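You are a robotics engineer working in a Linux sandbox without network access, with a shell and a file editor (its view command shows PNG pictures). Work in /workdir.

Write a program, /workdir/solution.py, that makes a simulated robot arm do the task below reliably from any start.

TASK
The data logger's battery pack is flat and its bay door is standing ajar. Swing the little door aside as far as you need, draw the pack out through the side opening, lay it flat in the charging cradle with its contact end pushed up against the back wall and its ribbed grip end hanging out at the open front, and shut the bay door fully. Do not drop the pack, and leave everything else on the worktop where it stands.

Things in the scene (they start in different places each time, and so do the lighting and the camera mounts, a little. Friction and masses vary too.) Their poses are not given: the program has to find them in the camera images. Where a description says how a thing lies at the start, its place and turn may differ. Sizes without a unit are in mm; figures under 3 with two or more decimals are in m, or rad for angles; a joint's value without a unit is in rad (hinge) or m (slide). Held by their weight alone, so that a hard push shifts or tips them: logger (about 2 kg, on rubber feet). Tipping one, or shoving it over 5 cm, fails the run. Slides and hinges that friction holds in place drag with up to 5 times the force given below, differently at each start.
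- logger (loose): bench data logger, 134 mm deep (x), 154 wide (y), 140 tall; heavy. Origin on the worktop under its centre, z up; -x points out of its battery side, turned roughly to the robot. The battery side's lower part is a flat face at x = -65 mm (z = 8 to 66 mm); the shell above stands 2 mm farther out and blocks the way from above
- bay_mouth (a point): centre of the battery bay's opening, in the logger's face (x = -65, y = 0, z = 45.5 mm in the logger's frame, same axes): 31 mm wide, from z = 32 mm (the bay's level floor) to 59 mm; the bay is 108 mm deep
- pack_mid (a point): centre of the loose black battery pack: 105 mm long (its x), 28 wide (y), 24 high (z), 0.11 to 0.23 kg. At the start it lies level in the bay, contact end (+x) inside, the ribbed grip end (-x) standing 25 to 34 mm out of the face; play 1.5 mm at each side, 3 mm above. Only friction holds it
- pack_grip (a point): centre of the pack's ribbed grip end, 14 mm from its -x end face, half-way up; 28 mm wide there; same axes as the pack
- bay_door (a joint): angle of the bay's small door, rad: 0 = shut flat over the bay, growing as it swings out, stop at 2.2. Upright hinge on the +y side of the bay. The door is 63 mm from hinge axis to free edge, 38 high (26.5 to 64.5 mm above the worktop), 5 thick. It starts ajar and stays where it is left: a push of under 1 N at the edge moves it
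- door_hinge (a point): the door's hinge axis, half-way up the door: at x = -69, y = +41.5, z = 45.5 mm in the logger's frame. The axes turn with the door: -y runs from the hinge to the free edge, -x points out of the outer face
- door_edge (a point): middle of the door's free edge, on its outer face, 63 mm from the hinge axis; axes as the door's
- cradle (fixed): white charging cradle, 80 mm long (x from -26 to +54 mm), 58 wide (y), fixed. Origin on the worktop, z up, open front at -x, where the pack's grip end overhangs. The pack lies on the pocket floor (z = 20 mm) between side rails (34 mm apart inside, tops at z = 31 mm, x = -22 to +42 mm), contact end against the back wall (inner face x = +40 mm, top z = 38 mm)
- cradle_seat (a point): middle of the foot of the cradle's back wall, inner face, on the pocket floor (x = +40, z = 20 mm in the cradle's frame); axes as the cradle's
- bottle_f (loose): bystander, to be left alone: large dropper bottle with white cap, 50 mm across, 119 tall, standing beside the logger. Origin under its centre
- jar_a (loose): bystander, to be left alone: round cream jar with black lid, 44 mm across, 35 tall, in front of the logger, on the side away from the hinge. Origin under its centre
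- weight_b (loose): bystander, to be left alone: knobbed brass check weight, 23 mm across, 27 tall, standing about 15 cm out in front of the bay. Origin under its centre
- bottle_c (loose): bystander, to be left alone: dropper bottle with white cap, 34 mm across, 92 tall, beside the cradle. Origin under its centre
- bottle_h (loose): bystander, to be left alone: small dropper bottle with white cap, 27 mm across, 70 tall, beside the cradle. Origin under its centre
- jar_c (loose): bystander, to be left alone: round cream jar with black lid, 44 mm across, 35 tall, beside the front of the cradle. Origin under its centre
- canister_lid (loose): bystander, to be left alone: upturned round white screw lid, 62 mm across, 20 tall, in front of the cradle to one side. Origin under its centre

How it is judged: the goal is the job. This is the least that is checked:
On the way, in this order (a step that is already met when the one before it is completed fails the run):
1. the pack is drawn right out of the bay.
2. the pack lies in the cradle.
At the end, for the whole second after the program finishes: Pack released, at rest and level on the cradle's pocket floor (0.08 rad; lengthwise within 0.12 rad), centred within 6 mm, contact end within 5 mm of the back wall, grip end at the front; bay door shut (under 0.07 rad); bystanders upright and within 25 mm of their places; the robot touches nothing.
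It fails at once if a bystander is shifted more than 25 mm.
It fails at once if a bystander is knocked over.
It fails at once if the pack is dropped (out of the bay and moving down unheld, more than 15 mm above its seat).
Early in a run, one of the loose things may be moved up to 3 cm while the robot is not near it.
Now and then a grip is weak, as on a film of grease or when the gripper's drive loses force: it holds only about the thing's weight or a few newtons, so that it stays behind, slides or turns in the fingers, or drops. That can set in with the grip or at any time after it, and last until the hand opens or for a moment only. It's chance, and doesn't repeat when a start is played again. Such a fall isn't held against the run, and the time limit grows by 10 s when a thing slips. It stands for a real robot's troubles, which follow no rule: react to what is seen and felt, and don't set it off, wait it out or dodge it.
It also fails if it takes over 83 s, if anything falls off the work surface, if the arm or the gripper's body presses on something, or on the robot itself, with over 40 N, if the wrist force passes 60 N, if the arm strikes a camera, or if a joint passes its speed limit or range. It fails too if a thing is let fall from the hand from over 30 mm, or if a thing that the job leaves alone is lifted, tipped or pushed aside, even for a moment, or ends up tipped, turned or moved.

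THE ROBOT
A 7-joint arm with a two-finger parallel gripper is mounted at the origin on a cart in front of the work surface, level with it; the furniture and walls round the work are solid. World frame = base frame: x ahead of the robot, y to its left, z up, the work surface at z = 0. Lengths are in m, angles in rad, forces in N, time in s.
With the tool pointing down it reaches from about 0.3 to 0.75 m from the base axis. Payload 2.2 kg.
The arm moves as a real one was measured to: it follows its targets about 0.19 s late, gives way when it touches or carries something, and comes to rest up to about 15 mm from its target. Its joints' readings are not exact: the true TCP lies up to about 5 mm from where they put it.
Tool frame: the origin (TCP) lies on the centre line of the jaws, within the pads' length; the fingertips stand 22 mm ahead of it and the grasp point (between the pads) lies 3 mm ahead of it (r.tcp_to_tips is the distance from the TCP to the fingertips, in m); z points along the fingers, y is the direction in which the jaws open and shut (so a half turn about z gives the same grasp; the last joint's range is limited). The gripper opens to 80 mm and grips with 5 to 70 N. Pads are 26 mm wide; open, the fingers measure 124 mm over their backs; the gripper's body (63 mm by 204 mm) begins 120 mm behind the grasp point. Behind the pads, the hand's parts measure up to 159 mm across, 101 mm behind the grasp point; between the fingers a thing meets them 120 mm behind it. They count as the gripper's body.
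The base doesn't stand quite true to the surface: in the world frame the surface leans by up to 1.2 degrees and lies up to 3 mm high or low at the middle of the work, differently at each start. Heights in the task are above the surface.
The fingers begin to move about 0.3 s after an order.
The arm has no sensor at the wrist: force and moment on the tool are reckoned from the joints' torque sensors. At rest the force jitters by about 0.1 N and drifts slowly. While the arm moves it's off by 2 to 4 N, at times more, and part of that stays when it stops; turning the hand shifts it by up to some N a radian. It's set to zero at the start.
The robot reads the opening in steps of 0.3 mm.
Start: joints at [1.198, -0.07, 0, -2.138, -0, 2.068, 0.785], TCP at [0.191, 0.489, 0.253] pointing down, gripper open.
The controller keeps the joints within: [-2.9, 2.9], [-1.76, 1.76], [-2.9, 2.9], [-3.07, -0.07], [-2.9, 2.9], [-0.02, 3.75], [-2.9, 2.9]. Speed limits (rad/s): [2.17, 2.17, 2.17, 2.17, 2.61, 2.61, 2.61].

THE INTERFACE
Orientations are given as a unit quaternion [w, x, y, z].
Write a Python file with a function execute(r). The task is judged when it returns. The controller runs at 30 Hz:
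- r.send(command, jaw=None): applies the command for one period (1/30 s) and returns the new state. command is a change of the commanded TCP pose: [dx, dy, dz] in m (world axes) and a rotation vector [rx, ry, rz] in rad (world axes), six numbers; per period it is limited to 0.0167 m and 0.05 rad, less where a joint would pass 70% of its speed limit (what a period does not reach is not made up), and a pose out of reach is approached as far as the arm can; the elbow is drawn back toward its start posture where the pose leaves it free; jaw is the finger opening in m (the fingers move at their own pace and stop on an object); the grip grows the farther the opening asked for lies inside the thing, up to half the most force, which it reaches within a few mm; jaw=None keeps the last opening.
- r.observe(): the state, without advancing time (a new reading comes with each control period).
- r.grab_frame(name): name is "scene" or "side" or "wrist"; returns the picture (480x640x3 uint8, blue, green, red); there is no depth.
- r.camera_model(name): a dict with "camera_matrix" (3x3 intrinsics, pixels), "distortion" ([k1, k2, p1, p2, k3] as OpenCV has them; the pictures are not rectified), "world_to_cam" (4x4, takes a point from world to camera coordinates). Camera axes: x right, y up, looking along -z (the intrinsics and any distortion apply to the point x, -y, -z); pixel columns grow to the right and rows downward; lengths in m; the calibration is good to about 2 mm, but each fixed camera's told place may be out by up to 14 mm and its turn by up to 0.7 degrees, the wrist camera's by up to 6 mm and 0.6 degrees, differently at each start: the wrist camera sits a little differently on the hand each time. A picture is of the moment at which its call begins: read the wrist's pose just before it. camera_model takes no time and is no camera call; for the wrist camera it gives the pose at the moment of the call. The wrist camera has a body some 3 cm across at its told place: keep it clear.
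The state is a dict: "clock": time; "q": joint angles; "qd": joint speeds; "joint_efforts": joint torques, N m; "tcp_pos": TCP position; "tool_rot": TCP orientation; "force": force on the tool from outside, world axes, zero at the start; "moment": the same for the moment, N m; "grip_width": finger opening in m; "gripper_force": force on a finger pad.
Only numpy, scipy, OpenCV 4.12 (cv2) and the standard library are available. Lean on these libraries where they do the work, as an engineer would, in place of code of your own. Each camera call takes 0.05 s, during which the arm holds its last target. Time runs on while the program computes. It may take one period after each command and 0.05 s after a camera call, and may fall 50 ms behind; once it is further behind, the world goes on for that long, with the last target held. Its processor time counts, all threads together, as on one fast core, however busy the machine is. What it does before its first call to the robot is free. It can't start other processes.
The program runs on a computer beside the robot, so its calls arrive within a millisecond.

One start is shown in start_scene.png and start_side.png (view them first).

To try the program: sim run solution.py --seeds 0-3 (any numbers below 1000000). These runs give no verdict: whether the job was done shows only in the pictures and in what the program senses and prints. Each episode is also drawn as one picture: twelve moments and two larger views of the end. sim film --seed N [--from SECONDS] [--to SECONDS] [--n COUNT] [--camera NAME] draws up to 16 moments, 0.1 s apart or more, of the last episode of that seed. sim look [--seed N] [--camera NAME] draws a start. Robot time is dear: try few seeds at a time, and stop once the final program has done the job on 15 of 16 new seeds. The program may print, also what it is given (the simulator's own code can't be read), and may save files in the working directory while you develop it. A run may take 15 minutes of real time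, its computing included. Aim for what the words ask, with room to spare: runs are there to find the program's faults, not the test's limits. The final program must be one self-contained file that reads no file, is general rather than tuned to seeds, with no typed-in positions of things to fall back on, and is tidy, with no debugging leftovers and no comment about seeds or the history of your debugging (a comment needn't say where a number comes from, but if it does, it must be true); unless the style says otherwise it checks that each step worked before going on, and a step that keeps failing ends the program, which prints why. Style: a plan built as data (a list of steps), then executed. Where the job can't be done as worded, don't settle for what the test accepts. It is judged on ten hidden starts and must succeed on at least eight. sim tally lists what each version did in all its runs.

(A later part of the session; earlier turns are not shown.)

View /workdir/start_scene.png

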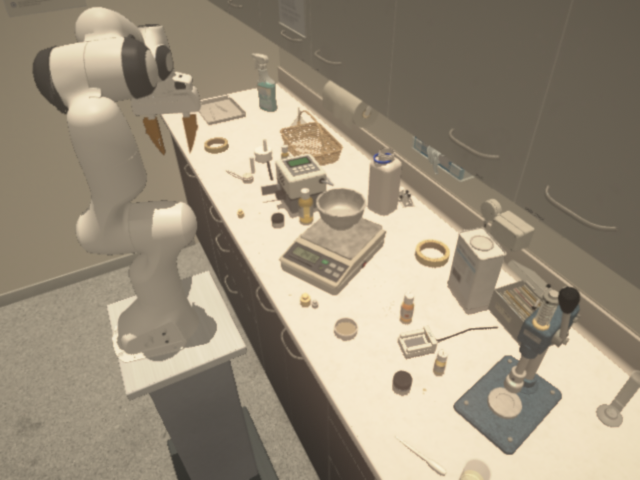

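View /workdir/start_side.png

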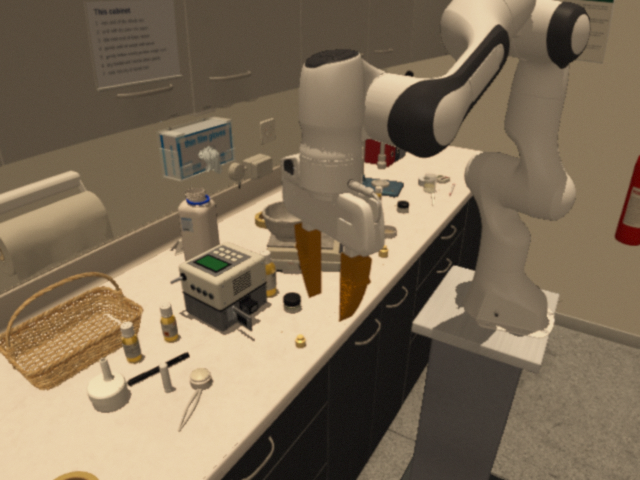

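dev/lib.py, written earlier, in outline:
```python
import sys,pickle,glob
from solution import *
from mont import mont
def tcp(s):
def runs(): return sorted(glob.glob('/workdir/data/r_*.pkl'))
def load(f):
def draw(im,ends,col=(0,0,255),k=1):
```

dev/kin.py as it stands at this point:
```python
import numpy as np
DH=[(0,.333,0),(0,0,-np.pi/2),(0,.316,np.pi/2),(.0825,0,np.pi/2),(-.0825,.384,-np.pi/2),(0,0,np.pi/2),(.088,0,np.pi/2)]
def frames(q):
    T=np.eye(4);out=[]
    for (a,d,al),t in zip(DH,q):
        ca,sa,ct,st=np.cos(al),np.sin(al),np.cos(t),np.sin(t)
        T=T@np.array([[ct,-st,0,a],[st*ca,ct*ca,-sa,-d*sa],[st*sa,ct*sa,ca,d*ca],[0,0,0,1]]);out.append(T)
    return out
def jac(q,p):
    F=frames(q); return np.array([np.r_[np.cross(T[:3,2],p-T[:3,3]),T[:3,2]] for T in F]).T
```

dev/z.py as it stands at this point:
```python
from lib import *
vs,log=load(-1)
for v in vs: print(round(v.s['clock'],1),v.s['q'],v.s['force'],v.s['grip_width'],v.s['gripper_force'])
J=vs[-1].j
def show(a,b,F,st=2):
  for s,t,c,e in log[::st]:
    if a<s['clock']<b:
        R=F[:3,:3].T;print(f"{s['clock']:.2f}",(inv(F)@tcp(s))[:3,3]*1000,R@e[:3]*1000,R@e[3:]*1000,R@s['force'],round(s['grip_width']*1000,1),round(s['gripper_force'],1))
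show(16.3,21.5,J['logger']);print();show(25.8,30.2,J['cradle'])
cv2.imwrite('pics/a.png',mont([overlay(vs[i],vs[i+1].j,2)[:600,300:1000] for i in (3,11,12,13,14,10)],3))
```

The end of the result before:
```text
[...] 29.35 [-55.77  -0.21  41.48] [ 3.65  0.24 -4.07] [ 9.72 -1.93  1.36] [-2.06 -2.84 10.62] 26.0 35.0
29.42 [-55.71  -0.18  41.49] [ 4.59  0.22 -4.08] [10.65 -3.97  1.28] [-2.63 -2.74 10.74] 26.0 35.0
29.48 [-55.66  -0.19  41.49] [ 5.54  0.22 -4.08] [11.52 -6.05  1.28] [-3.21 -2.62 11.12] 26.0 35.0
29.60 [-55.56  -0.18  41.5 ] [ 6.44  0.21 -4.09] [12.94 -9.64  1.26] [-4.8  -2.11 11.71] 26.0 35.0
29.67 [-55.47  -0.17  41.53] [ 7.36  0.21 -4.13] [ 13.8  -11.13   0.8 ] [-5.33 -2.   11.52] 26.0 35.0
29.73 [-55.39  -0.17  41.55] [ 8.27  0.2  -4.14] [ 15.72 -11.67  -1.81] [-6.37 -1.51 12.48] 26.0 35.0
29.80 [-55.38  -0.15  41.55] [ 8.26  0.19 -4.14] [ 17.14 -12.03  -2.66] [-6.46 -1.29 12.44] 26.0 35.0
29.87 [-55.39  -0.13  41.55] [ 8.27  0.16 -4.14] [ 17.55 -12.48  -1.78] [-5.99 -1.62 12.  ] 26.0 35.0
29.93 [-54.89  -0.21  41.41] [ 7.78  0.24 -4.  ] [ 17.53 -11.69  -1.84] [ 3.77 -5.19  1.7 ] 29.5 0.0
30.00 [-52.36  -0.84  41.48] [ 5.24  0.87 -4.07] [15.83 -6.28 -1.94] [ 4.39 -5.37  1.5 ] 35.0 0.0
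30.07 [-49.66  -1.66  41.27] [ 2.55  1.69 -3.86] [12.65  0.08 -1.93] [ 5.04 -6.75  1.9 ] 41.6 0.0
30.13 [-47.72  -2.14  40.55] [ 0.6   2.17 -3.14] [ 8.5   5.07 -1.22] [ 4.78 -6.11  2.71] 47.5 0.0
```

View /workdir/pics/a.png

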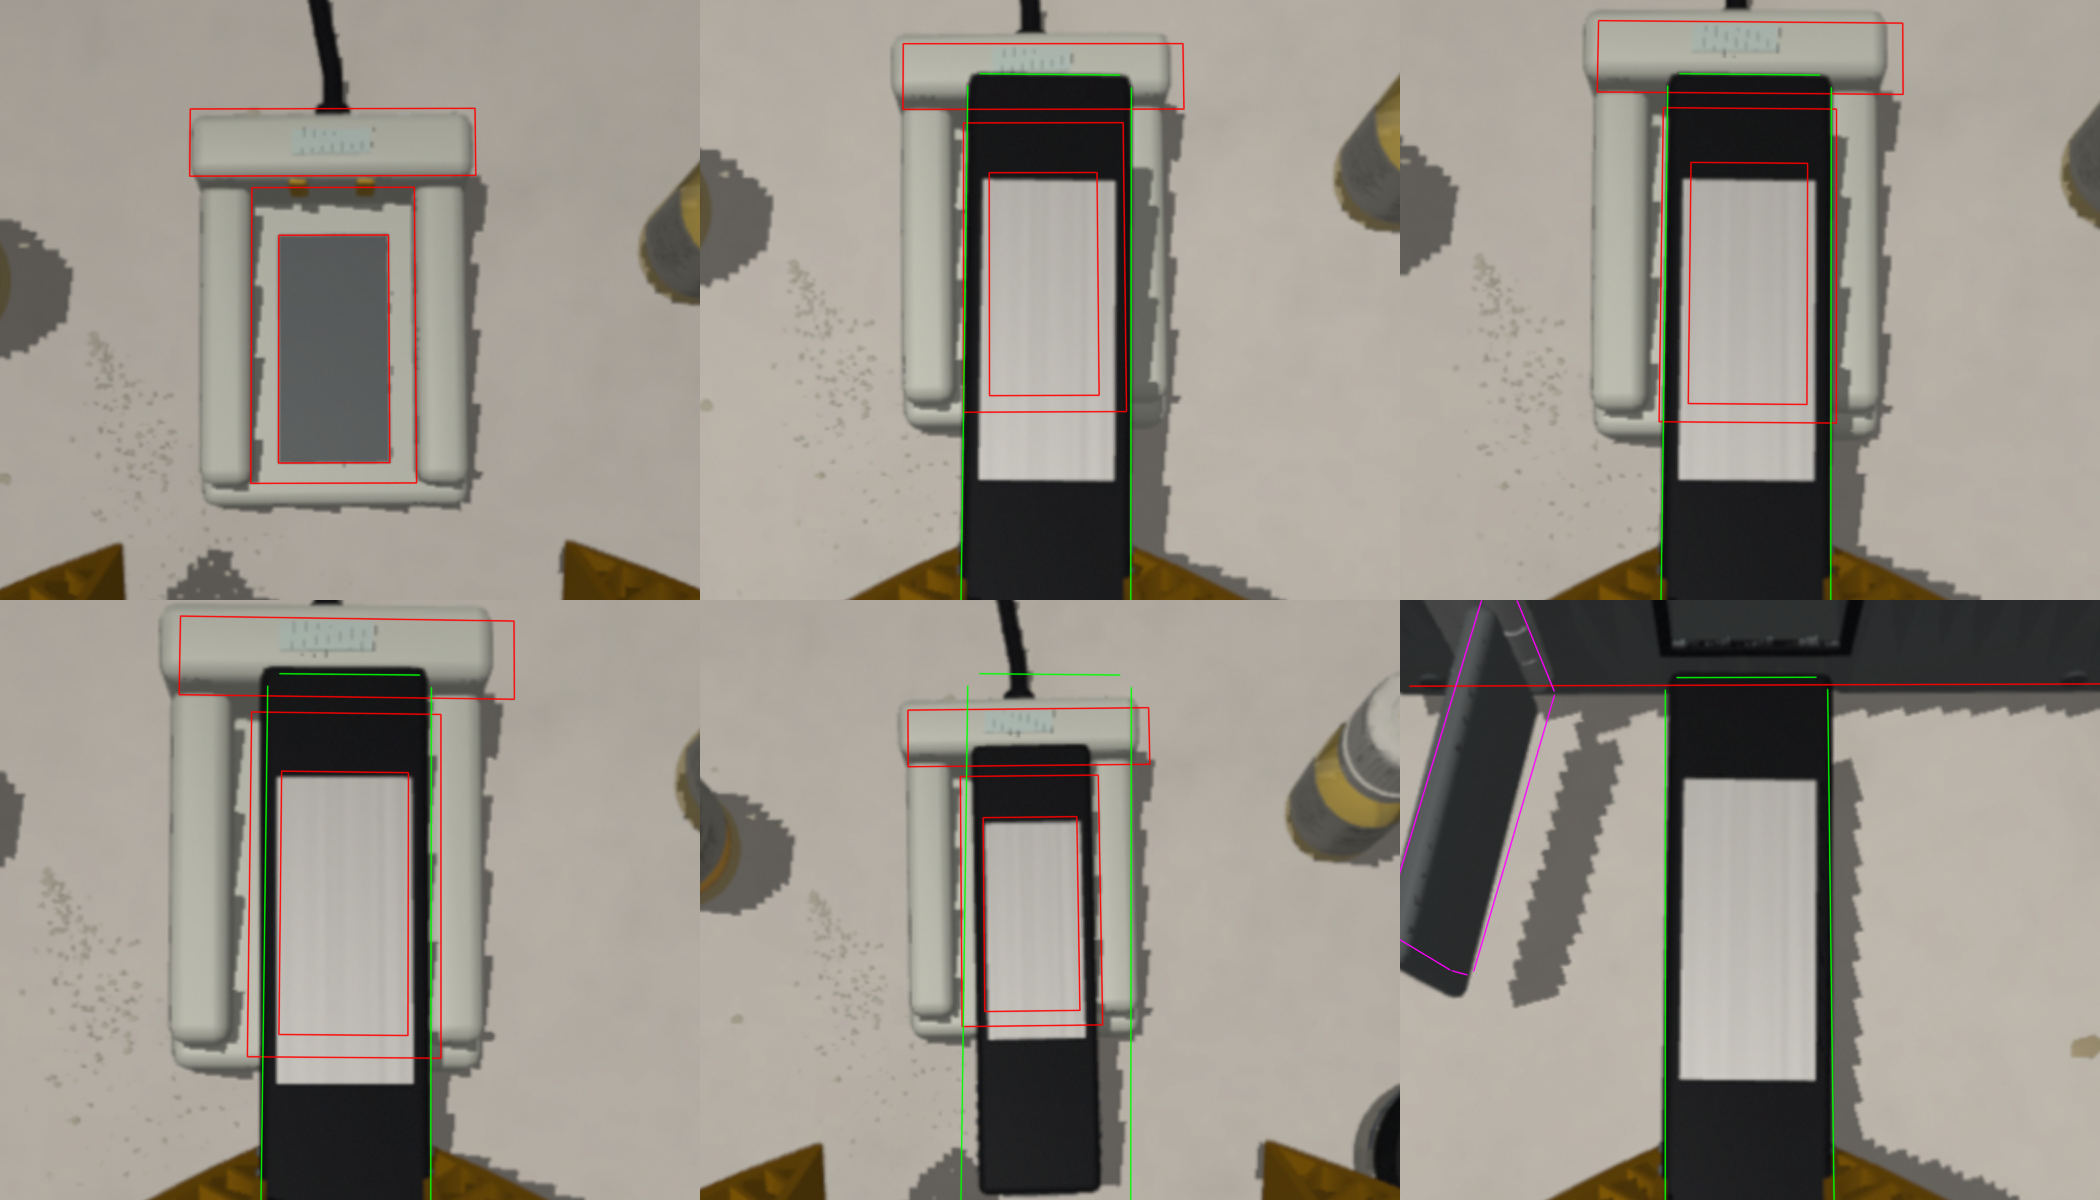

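```bash
cd /workdir; cat > dev/z.py <<'E'
from lib import *
from kin import jac
vs,log=load(-1);q0=np.array([1.198,-.07,0,-2.138,0,2.068,.785])
X=[]
for i,(s,t,c,e) in enumerate(log):
    J=jac(s['q'],s['tcp_pos']);n=np.linalg.svd(J)[2][-1];n*=np.sign(n[0])
    if i%12==0 and (s['clock']<11 or 20<s['clock']<35):print(f"{s['clock']:.1f}",s['tcp_pos'],s['q'],f"{n@(q0-s['q']):.3f} {n@s['qd']:.3f}",n)
    X.append((n@(q0-s['q']),n@s['qd']))
X=np.array(X);print(np.polyfit(X[:,0],X[:,1],1))
E
python3 dev/z.py
```

```text
0.1 [0.19 0.49 0.25] [ 1.2  -0.07 -0.   -2.14 -0.    2.07  0.79] -0.000 -0.000 [ 0.71 -0.   -0.7   0.   -0.06 -0.    0.04]
0.5 [0.2  0.48 0.25] [ 1.19 -0.09 -0.01 -2.15 -0.    2.07  0.79] -0.001 -0.011 [ 0.71 -0.   -0.7   0.   -0.07 -0.    0.05]
0.9 [0.22 0.42 0.26] [ 1.14 -0.25 -0.04 -2.32 -0.03  2.09  0.81] 0.002 -0.022 [ 0.7  -0.01 -0.67  0.   -0.19 -0.    0.15]
1.3 [0.24 0.32 0.26] [ 1.03 -0.51 -0.1  -2.56 -0.09  2.09  0.82] 0.000 -0.054 [ 0.66 -0.03 -0.6   0.01 -0.35 -0.03  0.29]
1.7 [0.27 0.18 0.26] [ 0.83 -0.83 -0.2  -2.76 -0.2   2.02  0.75] -0.021 -0.095 [ 0.59 -0.08 -0.53  0.02 -0.45 -0.09  0.39]
2.1 [0.3  0.04 0.27] [ 0.53 -1.05 -0.38 -2.84 -0.36  1.96  0.6 ] -0.066 -0.114 [ 0.55 -0.18 -0.45  0.04 -0.49 -0.18  0.43]
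2.5 [ 0.33 -0.1   0.28] [ 0.29 -1.02 -0.59 -2.77 -0.47  2.03  0.42] -0.093 -0.377 [ 0.52 -0.28 -0.4   0.05 -0.5  -0.23  0.42]
2.9 [ 0.36 -0.23  0.28] [ 0.18 -0.76 -0.77 -2.58 -0.43  2.17  0.25] 0.006 -0.499 [ 0.51 -0.32 -0.41  0.04 -0.52 -0.19  0.4 ]
3.3 [ 0.38 -0.33  0.28] [ 0.19 -0.48 -0.93 -2.36 -0.22  2.26  0.07] 0.164 -0.518 [ 0.53 -0.32 -0.45  0.02 -0.51 -0.08  0.38]
3.7 [ 0.4  -0.4   0.28] [ 0.21 -0.22 -1.04 -2.19  0.06  2.27 -0.11] 0.252 -0.435 [ 0.64 -0.24 -0.57 -0.   -0.37  0.01  0.26]
4.1 [ 0.41 -0.42  0.28] [ 0.12 -0.1  -0.98 -2.12  0.18  2.26 -0.18] 0.236 -0.478 [ 0.7  -0.1  -0.67 -0.01 -0.16  0.02  0.11]
4.6 [ 0.42 -0.41  0.27] [ 0.   -0.08 -0.85 -2.14  0.23  2.27 -0.21] 0.365 -0.417 [ 0.71 -0.07 -0.69 -0.   -0.11  0.02  0.08]
5.0 [ 0.46 -0.35  0.19] [-0.05  0.03 -0.68 -2.27  0.38  2.47 -0.29] 0.357 -0.377 [ 0.71  0.02 -0.71  0.    0.04 -0.01 -0.03]
5.4 [ 0.49 -0.3   0.11] [-0.1   0.19 -0.47 -2.32  0.61  2.65 -0.41] 0.239 -0.304 [ 0.67  0.07 -0.67  0.03  0.25 -0.08 -0.17]
5.8 [ 0.5  -0.28  0.07] [-0.18  0.27 -0.34 -2.31  0.68  2.71 -0.45] 0.248 -0.225 [ 0.65  0.07 -0.64  0.04  0.32 -0.11 -0.21]
6.2 [ 0.51 -0.28  0.08] [-0.22  0.25 -0.3  -2.3   0.62  2.71 -0.41] 0.336 -0.235 [ 0.65  0.06 -0.65  0.03  0.31 -0.09 -0.21]
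6.6 [ 0.51 -0.28  0.16] [-0.25  0.07 -0.3  -2.3   0.41  2.57 -0.23] 0.712 -0.143 [ 0.7   0.02 -0.7   0.01  0.09 -0.02 -0.06]
7.0 [ 0.51 -0.28  0.19] [-0.29  0.01 -0.27 -2.29  0.33  2.52 -0.16] 0.851 -0.142 [ 0.71  0.   -0.71  0.    0.01 -0.   -0.01]
7.4 [ 0.51 -0.2   0.19] [-0.28 -0.08 -0.14 -2.4   0.25  2.57  0.08] 1.010 -0.169 [ 0.7  -0.01 -0.7  -0.   -0.1   0.01  0.07]
7.8 [ 0.5  -0.05  0.21] [-0.23 -0.26  0.11 -2.58  0.14  2.6   0.54] 1.074 0.002 [ 0.64  0.02 -0.66 -0.01 -0.32  0.02  0.23]
8.2 [0.49 0.1  0.21] [-0.15 -0.32  0.38 -2.6   0.07  2.59  1.03] 1.019 0.163 [ 0.61  0.07 -0.63 -0.   -0.39  0.01  0.28]
8.6 [0.47 0.23 0.23] [-0.09 -0.25  0.6  -2.44 -0.1   2.47  1.52] 1.057 0.348 [ 0.65  0.11 -0.64  0.01 -0.31 -0.02  0.22]
9.0 [0.47 0.36 0.24] [ 0.07  0.02  0.69 -2.13 -0.37  2.29  2.  ] 1.313 0.394 [ 0.7  -0.01 -0.71 -0.    0.03  0.01 -0.02]
9.4 [0.47 0.45 0.24] [ 0.31  0.27  0.6  -1.84 -0.5   2.13  2.21] 1.359 0.270 [ 0.63 -0.12 -0.71 -0.02  0.25  0.09 -0.15]
9.8 [0.47 0.45 0.24] [ 0.37  0.24  0.53 -1.85 -0.48  2.14  2.19] 1.229 0.374 [ 0.64 -0.09 -0.71 -0.02  0.22  0.07 -0.13]
10.3 [0.48 0.44 0.24] [ 0.44  0.23  0.44 -1.86 -0.45  2.16  2.17] 1.097 0.252 [ 0.65 -0.07 -0.71 -0.02  0.21  0.07 -0.13]
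10.7 [0.45 0.43 0.18] [ 0.51  0.22  0.35 -2.03 -0.47  2.32  2.22] 0.991 0.187 [ 0.66 -0.06 -0.7  -0.02  0.21  0.06 -0.13]
20.1 [0.37 0.44 0.06] [ 1.07  0.31 -0.14 -2.25 -0.49  2.64  2.39] 0.483 -0.033 [ 0.64  0.02 -0.63 -0.03  0.35  0.09 -0.24]
20.6 [0.37 0.43 0.07] [ 1.07  0.28 -0.14 -2.26 -0.5   2.61  2.39] 0.420 -0.009 [ 0.66  0.02 -0.65 -0.03  0.3   0.08 -0.21]
21.0 [0.38 0.43 0.15] [ 1.07  0.12 -0.12 -2.23 -0.43  2.44  2.31] 0.166 -0.023 [ 0.7   0.01 -0.7  -0.01  0.12  0.03 -0.08]
21.4 [0.37 0.43 0.19] [ 1.07  0.04 -0.11 -2.22 -0.4   2.35  2.26] 0.069 -0.034 [ 0.7   0.   -0.71 -0.    0.04  0.01 -0.03]
21.8 [0.39 0.38 0.19] [ 1.   -0.03 -0.13 -2.32 -0.41  2.4   2.16] 0.007 -0.071 [ 0.71 -0.   -0.71  0.   -0.03 -0.01  0.02]
22.2 [0.41 0.24 0.19] [ 0.85 -0.28 -0.26 -2.6  -0.48  2.5   1.88] -0.261 -0.143 [ 0.66 -0.04 -0.66  0.02 -0.28 -0.08  0.2 ]
22.6 [0.44 0.06 0.19] [ 0.63 -0.48 -0.51 -2.75 -0.54  2.56  1.4 ] -0.394 -0.235 [ 0.55 -0.13 -0.58  0.04 -0.46 -0.14  0.33]
23.0 [ 0.46 -0.1   0.19] [ 0.53 -0.5  -0.84 -2.69 -0.49  2.59  0.85] -0.396 -0.438 [ 0.47 -0.23 -0.5   0.05 -0.55 -0.15  0.39]
23.4 [ 0.47 -0.23  0.19] [ 0.65 -0.34 -1.18 -2.48 -0.22  2.58  0.32] -0.251 -0.528 [ 0.4  -0.31 -0.42  0.02 -0.61 -0.07  0.43]
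23.8 [ 0.49 -0.28  0.19] [ 0.83 -0.19 -1.4  -2.35  0.02  2.56  0.05] -0.025 -0.336 [ 0.32 -0.37 -0.32 -0.   -0.66  0.01  0.47]
24.2 [ 0.49 -0.28  0.16] [ 1.17 -0.15 -1.74 -2.38  0.06  2.63  0.  ] -0.970 0.143 [ 0.38  0.32 -0.36  0.01  0.64 -0.02 -0.46]
24.6 [ 0.49 -0.29  0.11] [ 1.43 -0.29 -2.04 -2.4  -0.19  2.76  0.17] -1.001 -0.156 [ 0.43  0.25 -0.37 -0.02  0.64  0.05 -0.46]
25.0 [ 0.49 -0.27  0.07] [ 1.53 -0.41 -2.15 -2.39 -0.33  2.82  0.25] -0.787 -0.252 [ 0.36  0.24 -0.29 -0.04  0.69  0.09 -0.49]
25.4 [ 0.49 -0.28  0.08] [ 1.5  -0.41 -2.13 -2.39 -0.4   2.8   0.31] -0.733 -0.159 [ 0.37  0.25 -0.3  -0.05  0.68  0.11 -0.49]
25.8 [ 0.49 -0.28  0.08] [ 1.48 -0.43 -2.12 -2.38 -0.44  2.8   0.34] -0.644 -0.153 [ 0.35  0.26 -0.29 -0.05  0.68  0.12 -0.49]
26.2 [ 0.49 -0.28  0.07] [ 1.49 -0.46 -2.13 -2.37 -0.51  2.79  0.38] -0.589 -0.162 [ 0.35  0.27 -0.3  -0.06  0.68  0.15 -0.48]
26.6 [ 0.49 -0.28  0.06] [ 1.51 -0.51 -2.16 -2.35 -0.57  2.79  0.41] -0.541 -0.105 [ 0.34  0.28 -0.3  -0.07  0.68  0.17 -0.47]
27.1 [ 0.49 -0.28  0.05] [ 1.51 -0.53 -2.17 -2.35 -0.63  2.79  0.45] -0.519 -0.135 [ 0.35  0.28 -0.3  -0.07  0.67  0.18 -0.47]
27.5 [ 0.49 -0.28  0.05] [ 1.52 -0.55 -2.18 -2.34 -0.67  2.8   0.47] -0.485 -0.062 [ 0.34  0.29 -0.3  -0.08  0.67  0.2  -0.46]
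27.9 [ 0.49 -0.28  0.04] [ 1.52 -0.56 -2.18 -2.34 -0.7   2.8   0.5 ] -0.462 -0.115 [ 0.34  0.29 -0.31 -0.08  0.67  0.21 -0.46]
28.3 [ 0.5  -0.28  0.04] [ 1.52 -0.58 -2.18 -2.33 -0.74  2.8   0.53] -0.436 -0.056 [ 0.34  0.3  -0.31 -0.08  0.66  0.22 -0.45]
28.7 [ 0.5  -0.28  0.04] [ 1.52 -0.59 -2.18 -2.33 -0.76  2.8   0.54] -0.426 -0.066 [ 0.34  0.3  -0.31 -0.08  0.66  0.23 -0.45]
29.1 [ 0.5  -0.28  0.04] [ 1.52 -0.6  -2.18 -2.31 -0.78  2.79  0.57] -0.405 -0.105 [ 0.34  0.31 -0.32 -0.08  0.66  0.24 -0.44]
29.5 [ 0.5  -0.28  0.04] [ 1.52 -0.61 -2.17 -2.3  -0.81  2.77  0.59] -0.407 -0.086 [ 0.35  0.32 -0.33 -0.08  0.64  0.25 -0.42]
29.9 [ 0.5  -0.28  0.04] [ 1.52 -0.62 -2.16 -2.3  -0.83  2.76  0.61] -0.404 -0.113 [ 0.35  0.33 -0.34 -0.08  0.64  0.26 -0.41]
30.3 [ 0.51 -0.28  0.04] [ 1.52 -0.66 -2.16 -2.27 -0.85  2.75  0.62] -0.342 -0.079 [ 0.34  0.34 -0.33 -0.08  0.64  0.28 -0.41]
30.7 [ 0.51 -0.28  0.05] [ 1.48 -0.67 -2.11 -2.27 -0.86  2.71  0.62] -0.282 -0.244 [ 0.32  0.37 -0.33 -0.08  0.63  0.29 -0.4 ]
31.1 [ 0.51 -0.28  0.07] [ 1.39 -0.66 -2.   -2.27 -0.84  2.66  0.62] -0.122 -0.031 [ 0.28  0.41 -0.3  -0.08  0.64  0.3  -0.4 ]
31.5 [ 0.49 -0.28  0.11] [ 1.2  -0.61 -1.83 -2.33 -0.76  2.61  0.56] 0.116 0.105 [ 0.17  0.45 -0.2  -0.08  0.67  0.29 -0.43]
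32.0 [ 0.49 -0.28  0.11] [ 1.2  -0.59 -1.82 -2.35 -0.72  2.61  0.54] 0.105 0.142 [ 0.17  0.44 -0.18 -0.08  0.68  0.28 -0.45]
32.4 [ 0.49 -0.28  0.17] [ 1.03 -0.56 -1.61 -2.33 -0.6   2.51  0.47] 0.297 0.229 [ 0.    0.48 -0.05 -0.07  0.69  0.25 -0.46]
32.8 [ 0.49 -0.27  0.19] [ 0.95 -0.52 -1.5  -2.33 -0.51  2.47  0.44] -0.348 -0.209 [ 0.1  -0.48 -0.04  0.06 -0.69 -0.22  0.47]
33.2 [ 0.49 -0.18  0.2 ] [ 0.75 -0.45 -1.16 -2.49 -0.47  2.53  0.62] -0.511 -0.447 [ 0.39 -0.36 -0.37  0.05 -0.61 -0.17  0.43]
33.6 [ 0.48 -0.03  0.21] [ 0.58 -0.44 -0.69 -2.63 -0.44  2.55  1.01] -0.324 -0.410 [ 0.54 -0.18 -0.55  0.04 -0.48 -0.12  0.34]
34.0 [0.47 0.12 0.22] [ 0.58 -0.37 -0.3  -2.62 -0.36  2.53  1.42] -0.095 -0.225 [ 0.61 -0.06 -0.62  0.02 -0.39 -0.08  0.28]
34.4 [0.46 0.29 0.24] [ 0.67 -0.16 -0.03 -2.35 -0.32  2.39  1.83] 0.195 -0.009 [ 0.7  -0.   -0.69  0.01 -0.16 -0.03  0.11]
34.8 [0.46 0.39 0.24] [ 0.75  0.05  0.05 -2.08 -0.34  2.28  2.02] 0.407 0.027 [ 0.7  -0.   -0.71 -0.    0.05  0.01 -0.03]
[ 0.21 -0.11]
```

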